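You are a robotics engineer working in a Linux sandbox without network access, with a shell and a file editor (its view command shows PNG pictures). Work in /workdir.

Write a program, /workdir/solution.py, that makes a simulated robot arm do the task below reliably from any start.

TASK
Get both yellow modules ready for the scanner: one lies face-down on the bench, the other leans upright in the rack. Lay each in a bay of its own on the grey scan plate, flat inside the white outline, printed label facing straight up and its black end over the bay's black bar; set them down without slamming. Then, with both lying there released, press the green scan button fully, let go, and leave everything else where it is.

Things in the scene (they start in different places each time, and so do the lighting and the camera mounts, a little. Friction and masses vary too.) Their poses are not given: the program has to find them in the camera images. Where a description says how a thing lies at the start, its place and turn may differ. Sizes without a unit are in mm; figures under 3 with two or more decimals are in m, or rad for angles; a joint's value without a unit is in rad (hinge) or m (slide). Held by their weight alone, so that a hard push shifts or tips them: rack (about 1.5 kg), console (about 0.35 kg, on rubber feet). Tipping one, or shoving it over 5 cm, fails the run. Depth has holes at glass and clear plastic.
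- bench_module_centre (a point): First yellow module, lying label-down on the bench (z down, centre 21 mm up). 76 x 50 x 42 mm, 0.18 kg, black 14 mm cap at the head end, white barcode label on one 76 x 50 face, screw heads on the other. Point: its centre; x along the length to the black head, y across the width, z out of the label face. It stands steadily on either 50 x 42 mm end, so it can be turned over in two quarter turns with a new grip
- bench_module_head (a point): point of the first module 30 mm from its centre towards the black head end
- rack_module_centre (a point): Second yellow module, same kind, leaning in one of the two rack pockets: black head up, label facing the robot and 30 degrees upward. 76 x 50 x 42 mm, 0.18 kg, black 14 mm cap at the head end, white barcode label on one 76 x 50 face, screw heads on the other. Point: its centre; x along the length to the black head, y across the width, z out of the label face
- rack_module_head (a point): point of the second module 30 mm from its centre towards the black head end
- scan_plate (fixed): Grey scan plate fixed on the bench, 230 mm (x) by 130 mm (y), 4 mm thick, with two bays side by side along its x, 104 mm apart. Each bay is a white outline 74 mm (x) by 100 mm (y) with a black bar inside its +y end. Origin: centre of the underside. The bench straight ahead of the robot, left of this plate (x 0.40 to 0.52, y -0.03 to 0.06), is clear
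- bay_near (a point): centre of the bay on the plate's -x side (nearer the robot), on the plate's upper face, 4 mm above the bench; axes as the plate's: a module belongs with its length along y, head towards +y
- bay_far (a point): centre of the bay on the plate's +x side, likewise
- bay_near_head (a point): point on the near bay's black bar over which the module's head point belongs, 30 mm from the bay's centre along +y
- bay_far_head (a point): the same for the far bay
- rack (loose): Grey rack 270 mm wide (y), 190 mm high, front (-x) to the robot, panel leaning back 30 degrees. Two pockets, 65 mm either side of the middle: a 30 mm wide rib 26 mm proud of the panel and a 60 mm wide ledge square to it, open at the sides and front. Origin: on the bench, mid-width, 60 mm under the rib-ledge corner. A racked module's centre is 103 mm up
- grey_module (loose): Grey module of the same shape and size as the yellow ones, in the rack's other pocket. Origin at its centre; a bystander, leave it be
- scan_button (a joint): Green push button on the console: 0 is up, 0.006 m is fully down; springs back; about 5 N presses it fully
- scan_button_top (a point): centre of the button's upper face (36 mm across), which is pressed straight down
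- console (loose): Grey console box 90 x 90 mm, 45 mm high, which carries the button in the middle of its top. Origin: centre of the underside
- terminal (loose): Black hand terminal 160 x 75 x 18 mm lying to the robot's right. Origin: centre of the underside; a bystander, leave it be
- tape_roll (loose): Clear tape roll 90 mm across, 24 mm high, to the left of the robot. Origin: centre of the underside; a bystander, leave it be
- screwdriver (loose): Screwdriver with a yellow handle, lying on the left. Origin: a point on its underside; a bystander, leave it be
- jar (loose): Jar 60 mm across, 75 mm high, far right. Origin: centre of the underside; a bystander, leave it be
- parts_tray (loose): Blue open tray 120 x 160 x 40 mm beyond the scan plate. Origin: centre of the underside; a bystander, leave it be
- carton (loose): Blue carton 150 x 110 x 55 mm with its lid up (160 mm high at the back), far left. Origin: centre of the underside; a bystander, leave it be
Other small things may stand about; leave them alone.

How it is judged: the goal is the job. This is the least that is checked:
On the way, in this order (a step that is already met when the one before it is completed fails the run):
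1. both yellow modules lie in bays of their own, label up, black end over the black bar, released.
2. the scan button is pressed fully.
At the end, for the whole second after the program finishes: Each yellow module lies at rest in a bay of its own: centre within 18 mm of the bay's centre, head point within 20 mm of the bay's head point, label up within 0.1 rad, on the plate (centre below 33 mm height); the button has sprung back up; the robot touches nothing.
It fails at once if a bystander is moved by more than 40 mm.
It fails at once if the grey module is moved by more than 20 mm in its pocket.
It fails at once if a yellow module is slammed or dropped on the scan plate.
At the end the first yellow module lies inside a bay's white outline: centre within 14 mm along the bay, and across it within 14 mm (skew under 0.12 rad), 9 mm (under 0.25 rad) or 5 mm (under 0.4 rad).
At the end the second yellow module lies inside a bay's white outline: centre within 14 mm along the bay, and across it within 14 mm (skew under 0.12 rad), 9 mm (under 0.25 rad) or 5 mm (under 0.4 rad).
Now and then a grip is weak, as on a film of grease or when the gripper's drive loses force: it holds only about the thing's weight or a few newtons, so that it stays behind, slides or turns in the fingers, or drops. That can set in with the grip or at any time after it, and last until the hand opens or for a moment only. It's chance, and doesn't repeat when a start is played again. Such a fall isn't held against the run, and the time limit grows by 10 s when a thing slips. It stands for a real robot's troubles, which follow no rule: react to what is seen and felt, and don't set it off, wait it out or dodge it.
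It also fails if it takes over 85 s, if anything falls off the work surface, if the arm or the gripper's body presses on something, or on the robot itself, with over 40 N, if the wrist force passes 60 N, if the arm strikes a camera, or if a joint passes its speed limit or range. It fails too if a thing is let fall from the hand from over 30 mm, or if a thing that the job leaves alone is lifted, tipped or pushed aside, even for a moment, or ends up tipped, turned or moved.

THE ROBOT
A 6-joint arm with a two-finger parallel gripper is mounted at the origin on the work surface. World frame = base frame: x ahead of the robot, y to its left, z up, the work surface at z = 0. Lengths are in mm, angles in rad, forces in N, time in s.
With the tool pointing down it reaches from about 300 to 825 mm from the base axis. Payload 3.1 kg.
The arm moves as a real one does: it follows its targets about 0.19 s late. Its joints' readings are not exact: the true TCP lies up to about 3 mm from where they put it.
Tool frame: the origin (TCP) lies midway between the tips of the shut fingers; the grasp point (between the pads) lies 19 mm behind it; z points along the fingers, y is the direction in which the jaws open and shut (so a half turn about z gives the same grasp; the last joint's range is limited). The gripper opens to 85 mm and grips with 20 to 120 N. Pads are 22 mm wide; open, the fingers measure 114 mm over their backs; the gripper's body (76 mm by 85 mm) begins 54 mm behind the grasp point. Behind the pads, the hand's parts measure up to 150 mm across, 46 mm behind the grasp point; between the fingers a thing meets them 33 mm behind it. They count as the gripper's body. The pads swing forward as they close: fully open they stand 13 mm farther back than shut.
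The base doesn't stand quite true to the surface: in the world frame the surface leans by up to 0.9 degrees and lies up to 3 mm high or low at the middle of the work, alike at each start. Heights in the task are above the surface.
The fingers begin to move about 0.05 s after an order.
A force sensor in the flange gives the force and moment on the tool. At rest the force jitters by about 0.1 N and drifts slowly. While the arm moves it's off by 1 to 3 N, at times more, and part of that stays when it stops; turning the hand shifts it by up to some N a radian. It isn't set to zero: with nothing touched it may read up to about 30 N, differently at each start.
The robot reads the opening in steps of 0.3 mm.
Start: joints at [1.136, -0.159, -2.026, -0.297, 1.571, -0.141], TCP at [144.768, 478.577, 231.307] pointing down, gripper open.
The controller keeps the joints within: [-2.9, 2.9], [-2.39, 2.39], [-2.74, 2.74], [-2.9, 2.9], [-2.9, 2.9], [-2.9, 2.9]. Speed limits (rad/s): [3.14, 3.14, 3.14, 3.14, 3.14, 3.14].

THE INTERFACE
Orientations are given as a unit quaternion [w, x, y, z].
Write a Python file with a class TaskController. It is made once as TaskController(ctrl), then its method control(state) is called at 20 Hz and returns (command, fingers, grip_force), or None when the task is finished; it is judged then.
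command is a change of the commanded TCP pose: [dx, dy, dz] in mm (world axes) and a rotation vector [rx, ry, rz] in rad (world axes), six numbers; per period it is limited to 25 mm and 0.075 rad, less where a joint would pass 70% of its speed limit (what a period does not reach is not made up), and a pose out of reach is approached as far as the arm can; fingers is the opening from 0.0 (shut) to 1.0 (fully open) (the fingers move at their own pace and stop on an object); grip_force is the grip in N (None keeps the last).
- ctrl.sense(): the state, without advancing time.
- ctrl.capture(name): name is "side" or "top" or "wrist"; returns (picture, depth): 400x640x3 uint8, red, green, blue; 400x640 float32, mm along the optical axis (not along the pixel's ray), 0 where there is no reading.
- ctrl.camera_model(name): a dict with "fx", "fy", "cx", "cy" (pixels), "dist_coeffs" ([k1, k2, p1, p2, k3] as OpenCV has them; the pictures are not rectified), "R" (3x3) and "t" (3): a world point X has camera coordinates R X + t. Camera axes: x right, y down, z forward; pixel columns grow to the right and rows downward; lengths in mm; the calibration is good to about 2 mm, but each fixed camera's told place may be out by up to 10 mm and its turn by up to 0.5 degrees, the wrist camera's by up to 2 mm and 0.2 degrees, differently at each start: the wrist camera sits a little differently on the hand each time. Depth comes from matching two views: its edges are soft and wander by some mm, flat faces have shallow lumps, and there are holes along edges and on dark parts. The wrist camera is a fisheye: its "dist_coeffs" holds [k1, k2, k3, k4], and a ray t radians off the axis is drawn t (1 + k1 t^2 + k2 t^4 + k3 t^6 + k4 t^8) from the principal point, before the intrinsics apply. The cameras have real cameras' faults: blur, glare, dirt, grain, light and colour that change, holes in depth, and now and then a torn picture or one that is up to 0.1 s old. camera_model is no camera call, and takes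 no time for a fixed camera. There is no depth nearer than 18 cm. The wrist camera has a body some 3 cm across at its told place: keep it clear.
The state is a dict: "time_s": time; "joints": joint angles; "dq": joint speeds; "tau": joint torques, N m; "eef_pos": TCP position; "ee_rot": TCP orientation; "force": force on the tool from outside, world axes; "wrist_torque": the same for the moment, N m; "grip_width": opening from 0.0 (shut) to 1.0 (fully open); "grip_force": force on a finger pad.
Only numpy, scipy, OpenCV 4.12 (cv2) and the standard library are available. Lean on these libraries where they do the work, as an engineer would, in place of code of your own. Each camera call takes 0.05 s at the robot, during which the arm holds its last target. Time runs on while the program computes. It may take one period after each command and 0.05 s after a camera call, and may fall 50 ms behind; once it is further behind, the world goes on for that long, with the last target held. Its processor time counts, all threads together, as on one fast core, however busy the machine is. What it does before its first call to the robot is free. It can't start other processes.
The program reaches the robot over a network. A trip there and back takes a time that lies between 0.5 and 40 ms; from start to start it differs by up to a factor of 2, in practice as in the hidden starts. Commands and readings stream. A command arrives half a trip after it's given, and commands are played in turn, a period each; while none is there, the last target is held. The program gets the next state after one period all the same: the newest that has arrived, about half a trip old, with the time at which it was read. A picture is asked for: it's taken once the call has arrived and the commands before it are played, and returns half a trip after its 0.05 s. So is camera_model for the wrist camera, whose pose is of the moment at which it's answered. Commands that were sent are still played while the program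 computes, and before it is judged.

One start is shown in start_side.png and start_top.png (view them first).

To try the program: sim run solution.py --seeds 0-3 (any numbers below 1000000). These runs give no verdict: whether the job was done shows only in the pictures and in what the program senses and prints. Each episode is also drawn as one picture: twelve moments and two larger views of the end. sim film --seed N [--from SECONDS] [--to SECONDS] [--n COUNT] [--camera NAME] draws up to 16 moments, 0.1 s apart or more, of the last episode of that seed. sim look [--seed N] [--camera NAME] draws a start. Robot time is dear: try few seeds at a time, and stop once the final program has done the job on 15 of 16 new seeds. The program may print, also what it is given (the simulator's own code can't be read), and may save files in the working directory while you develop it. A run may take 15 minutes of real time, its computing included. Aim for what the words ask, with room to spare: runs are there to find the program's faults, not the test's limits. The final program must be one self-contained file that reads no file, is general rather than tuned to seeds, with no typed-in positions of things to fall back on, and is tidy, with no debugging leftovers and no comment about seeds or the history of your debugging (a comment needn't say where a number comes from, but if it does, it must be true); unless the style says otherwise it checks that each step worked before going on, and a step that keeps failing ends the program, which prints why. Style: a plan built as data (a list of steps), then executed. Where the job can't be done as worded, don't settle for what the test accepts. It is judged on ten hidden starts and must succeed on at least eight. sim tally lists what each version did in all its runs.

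View /workdir/start_side.png

View /workdir/start_top.png

```bash
cd /workdir; ls -la; sim --help; sim run --help; sim look --help; sim film --help; nproc; python3 -c "import sys,scipy,numpy;print(sys.version,scipy.__version__,numpy.__version__)"; pip list 2>/dev/null
```

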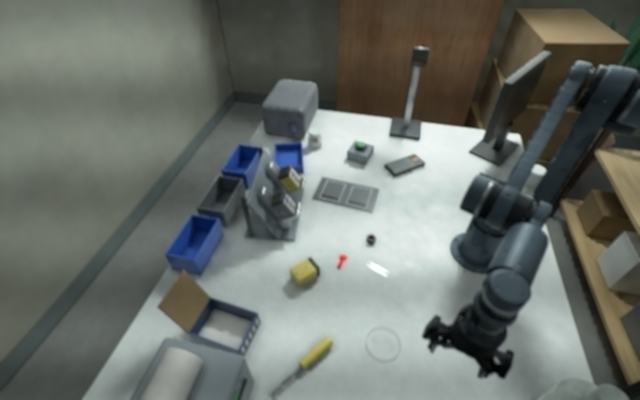

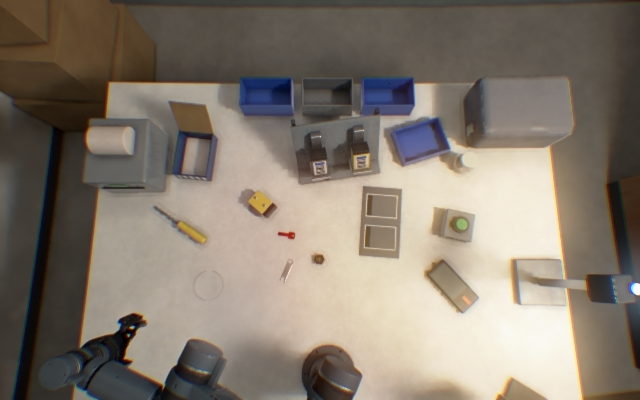

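```text
total 528
drwxr-xr-x  3 agent agent   4096 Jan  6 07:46 .
drwxr-xr-x 23 root  root    4096 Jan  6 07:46 ..
drwxr-xr-x  2 agent agent   4096 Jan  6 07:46 pics
-rw-r--r--  1 agent agent 260572 Jan  1  1970 start_side.png
-rw-r--r--  1 agent agent 264136 Jan  1  1970 start_top.png
usage: sim [-h] {run,look,film,tally} ...

positional arguments:
  {run,look,film,tally}

options:
  -h, --help            show this help message and exit
usage: sim run [-h] [--seeds SEEDS] [--film] program

positional arguments:
  program

options:
  -h, --help     show this help message and exit
  --seeds SEEDS
  --film
usage: sim look [-h] [--seed SEED] [--camera CAMERA]

options:
  -h, --help       show this help message and exit
  --seed SEED
  --camera CAMERA
usage: sim film [-h] [--seed SEED] [--from START] [--to STOP] [--n N]
                [--camera CAMERA]

options:
  -h, --help       show this help message and exit
  --seed SEED
  --from START
  --to STOP
  --n N
  --camera CAMERA
4
3.13.15 (main, Aug  5 2026, 12:25:43) [GCC 15.3.0] 1.16.1 2.3.5
```

```bash
cd /workdir; for s in 1 2 3 4; do sim look --seed $s --camera top; done; sim look --seed 1 --camera wrist; ls pics; sim tally; python3 -c "import matplotlib"; python3 -c "import mujoco"
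```

```text
picture: /workdir/pics/look_1.png
picture: /workdir/pics/look_2.png
picture: /workdir/pics/look_3.png
picture: /workdir/pics/look_4.png
picture: /workdir/pics/look_5.png
look_1.png
look_2.png
look_3.png
look_4.png
look_5.png
no runs yet
Traceback (most recent call last):
  File "<string>", line 1, in <module>
    import matplotlib
ModuleNotFoundError: No module named 'matplotlib'
```

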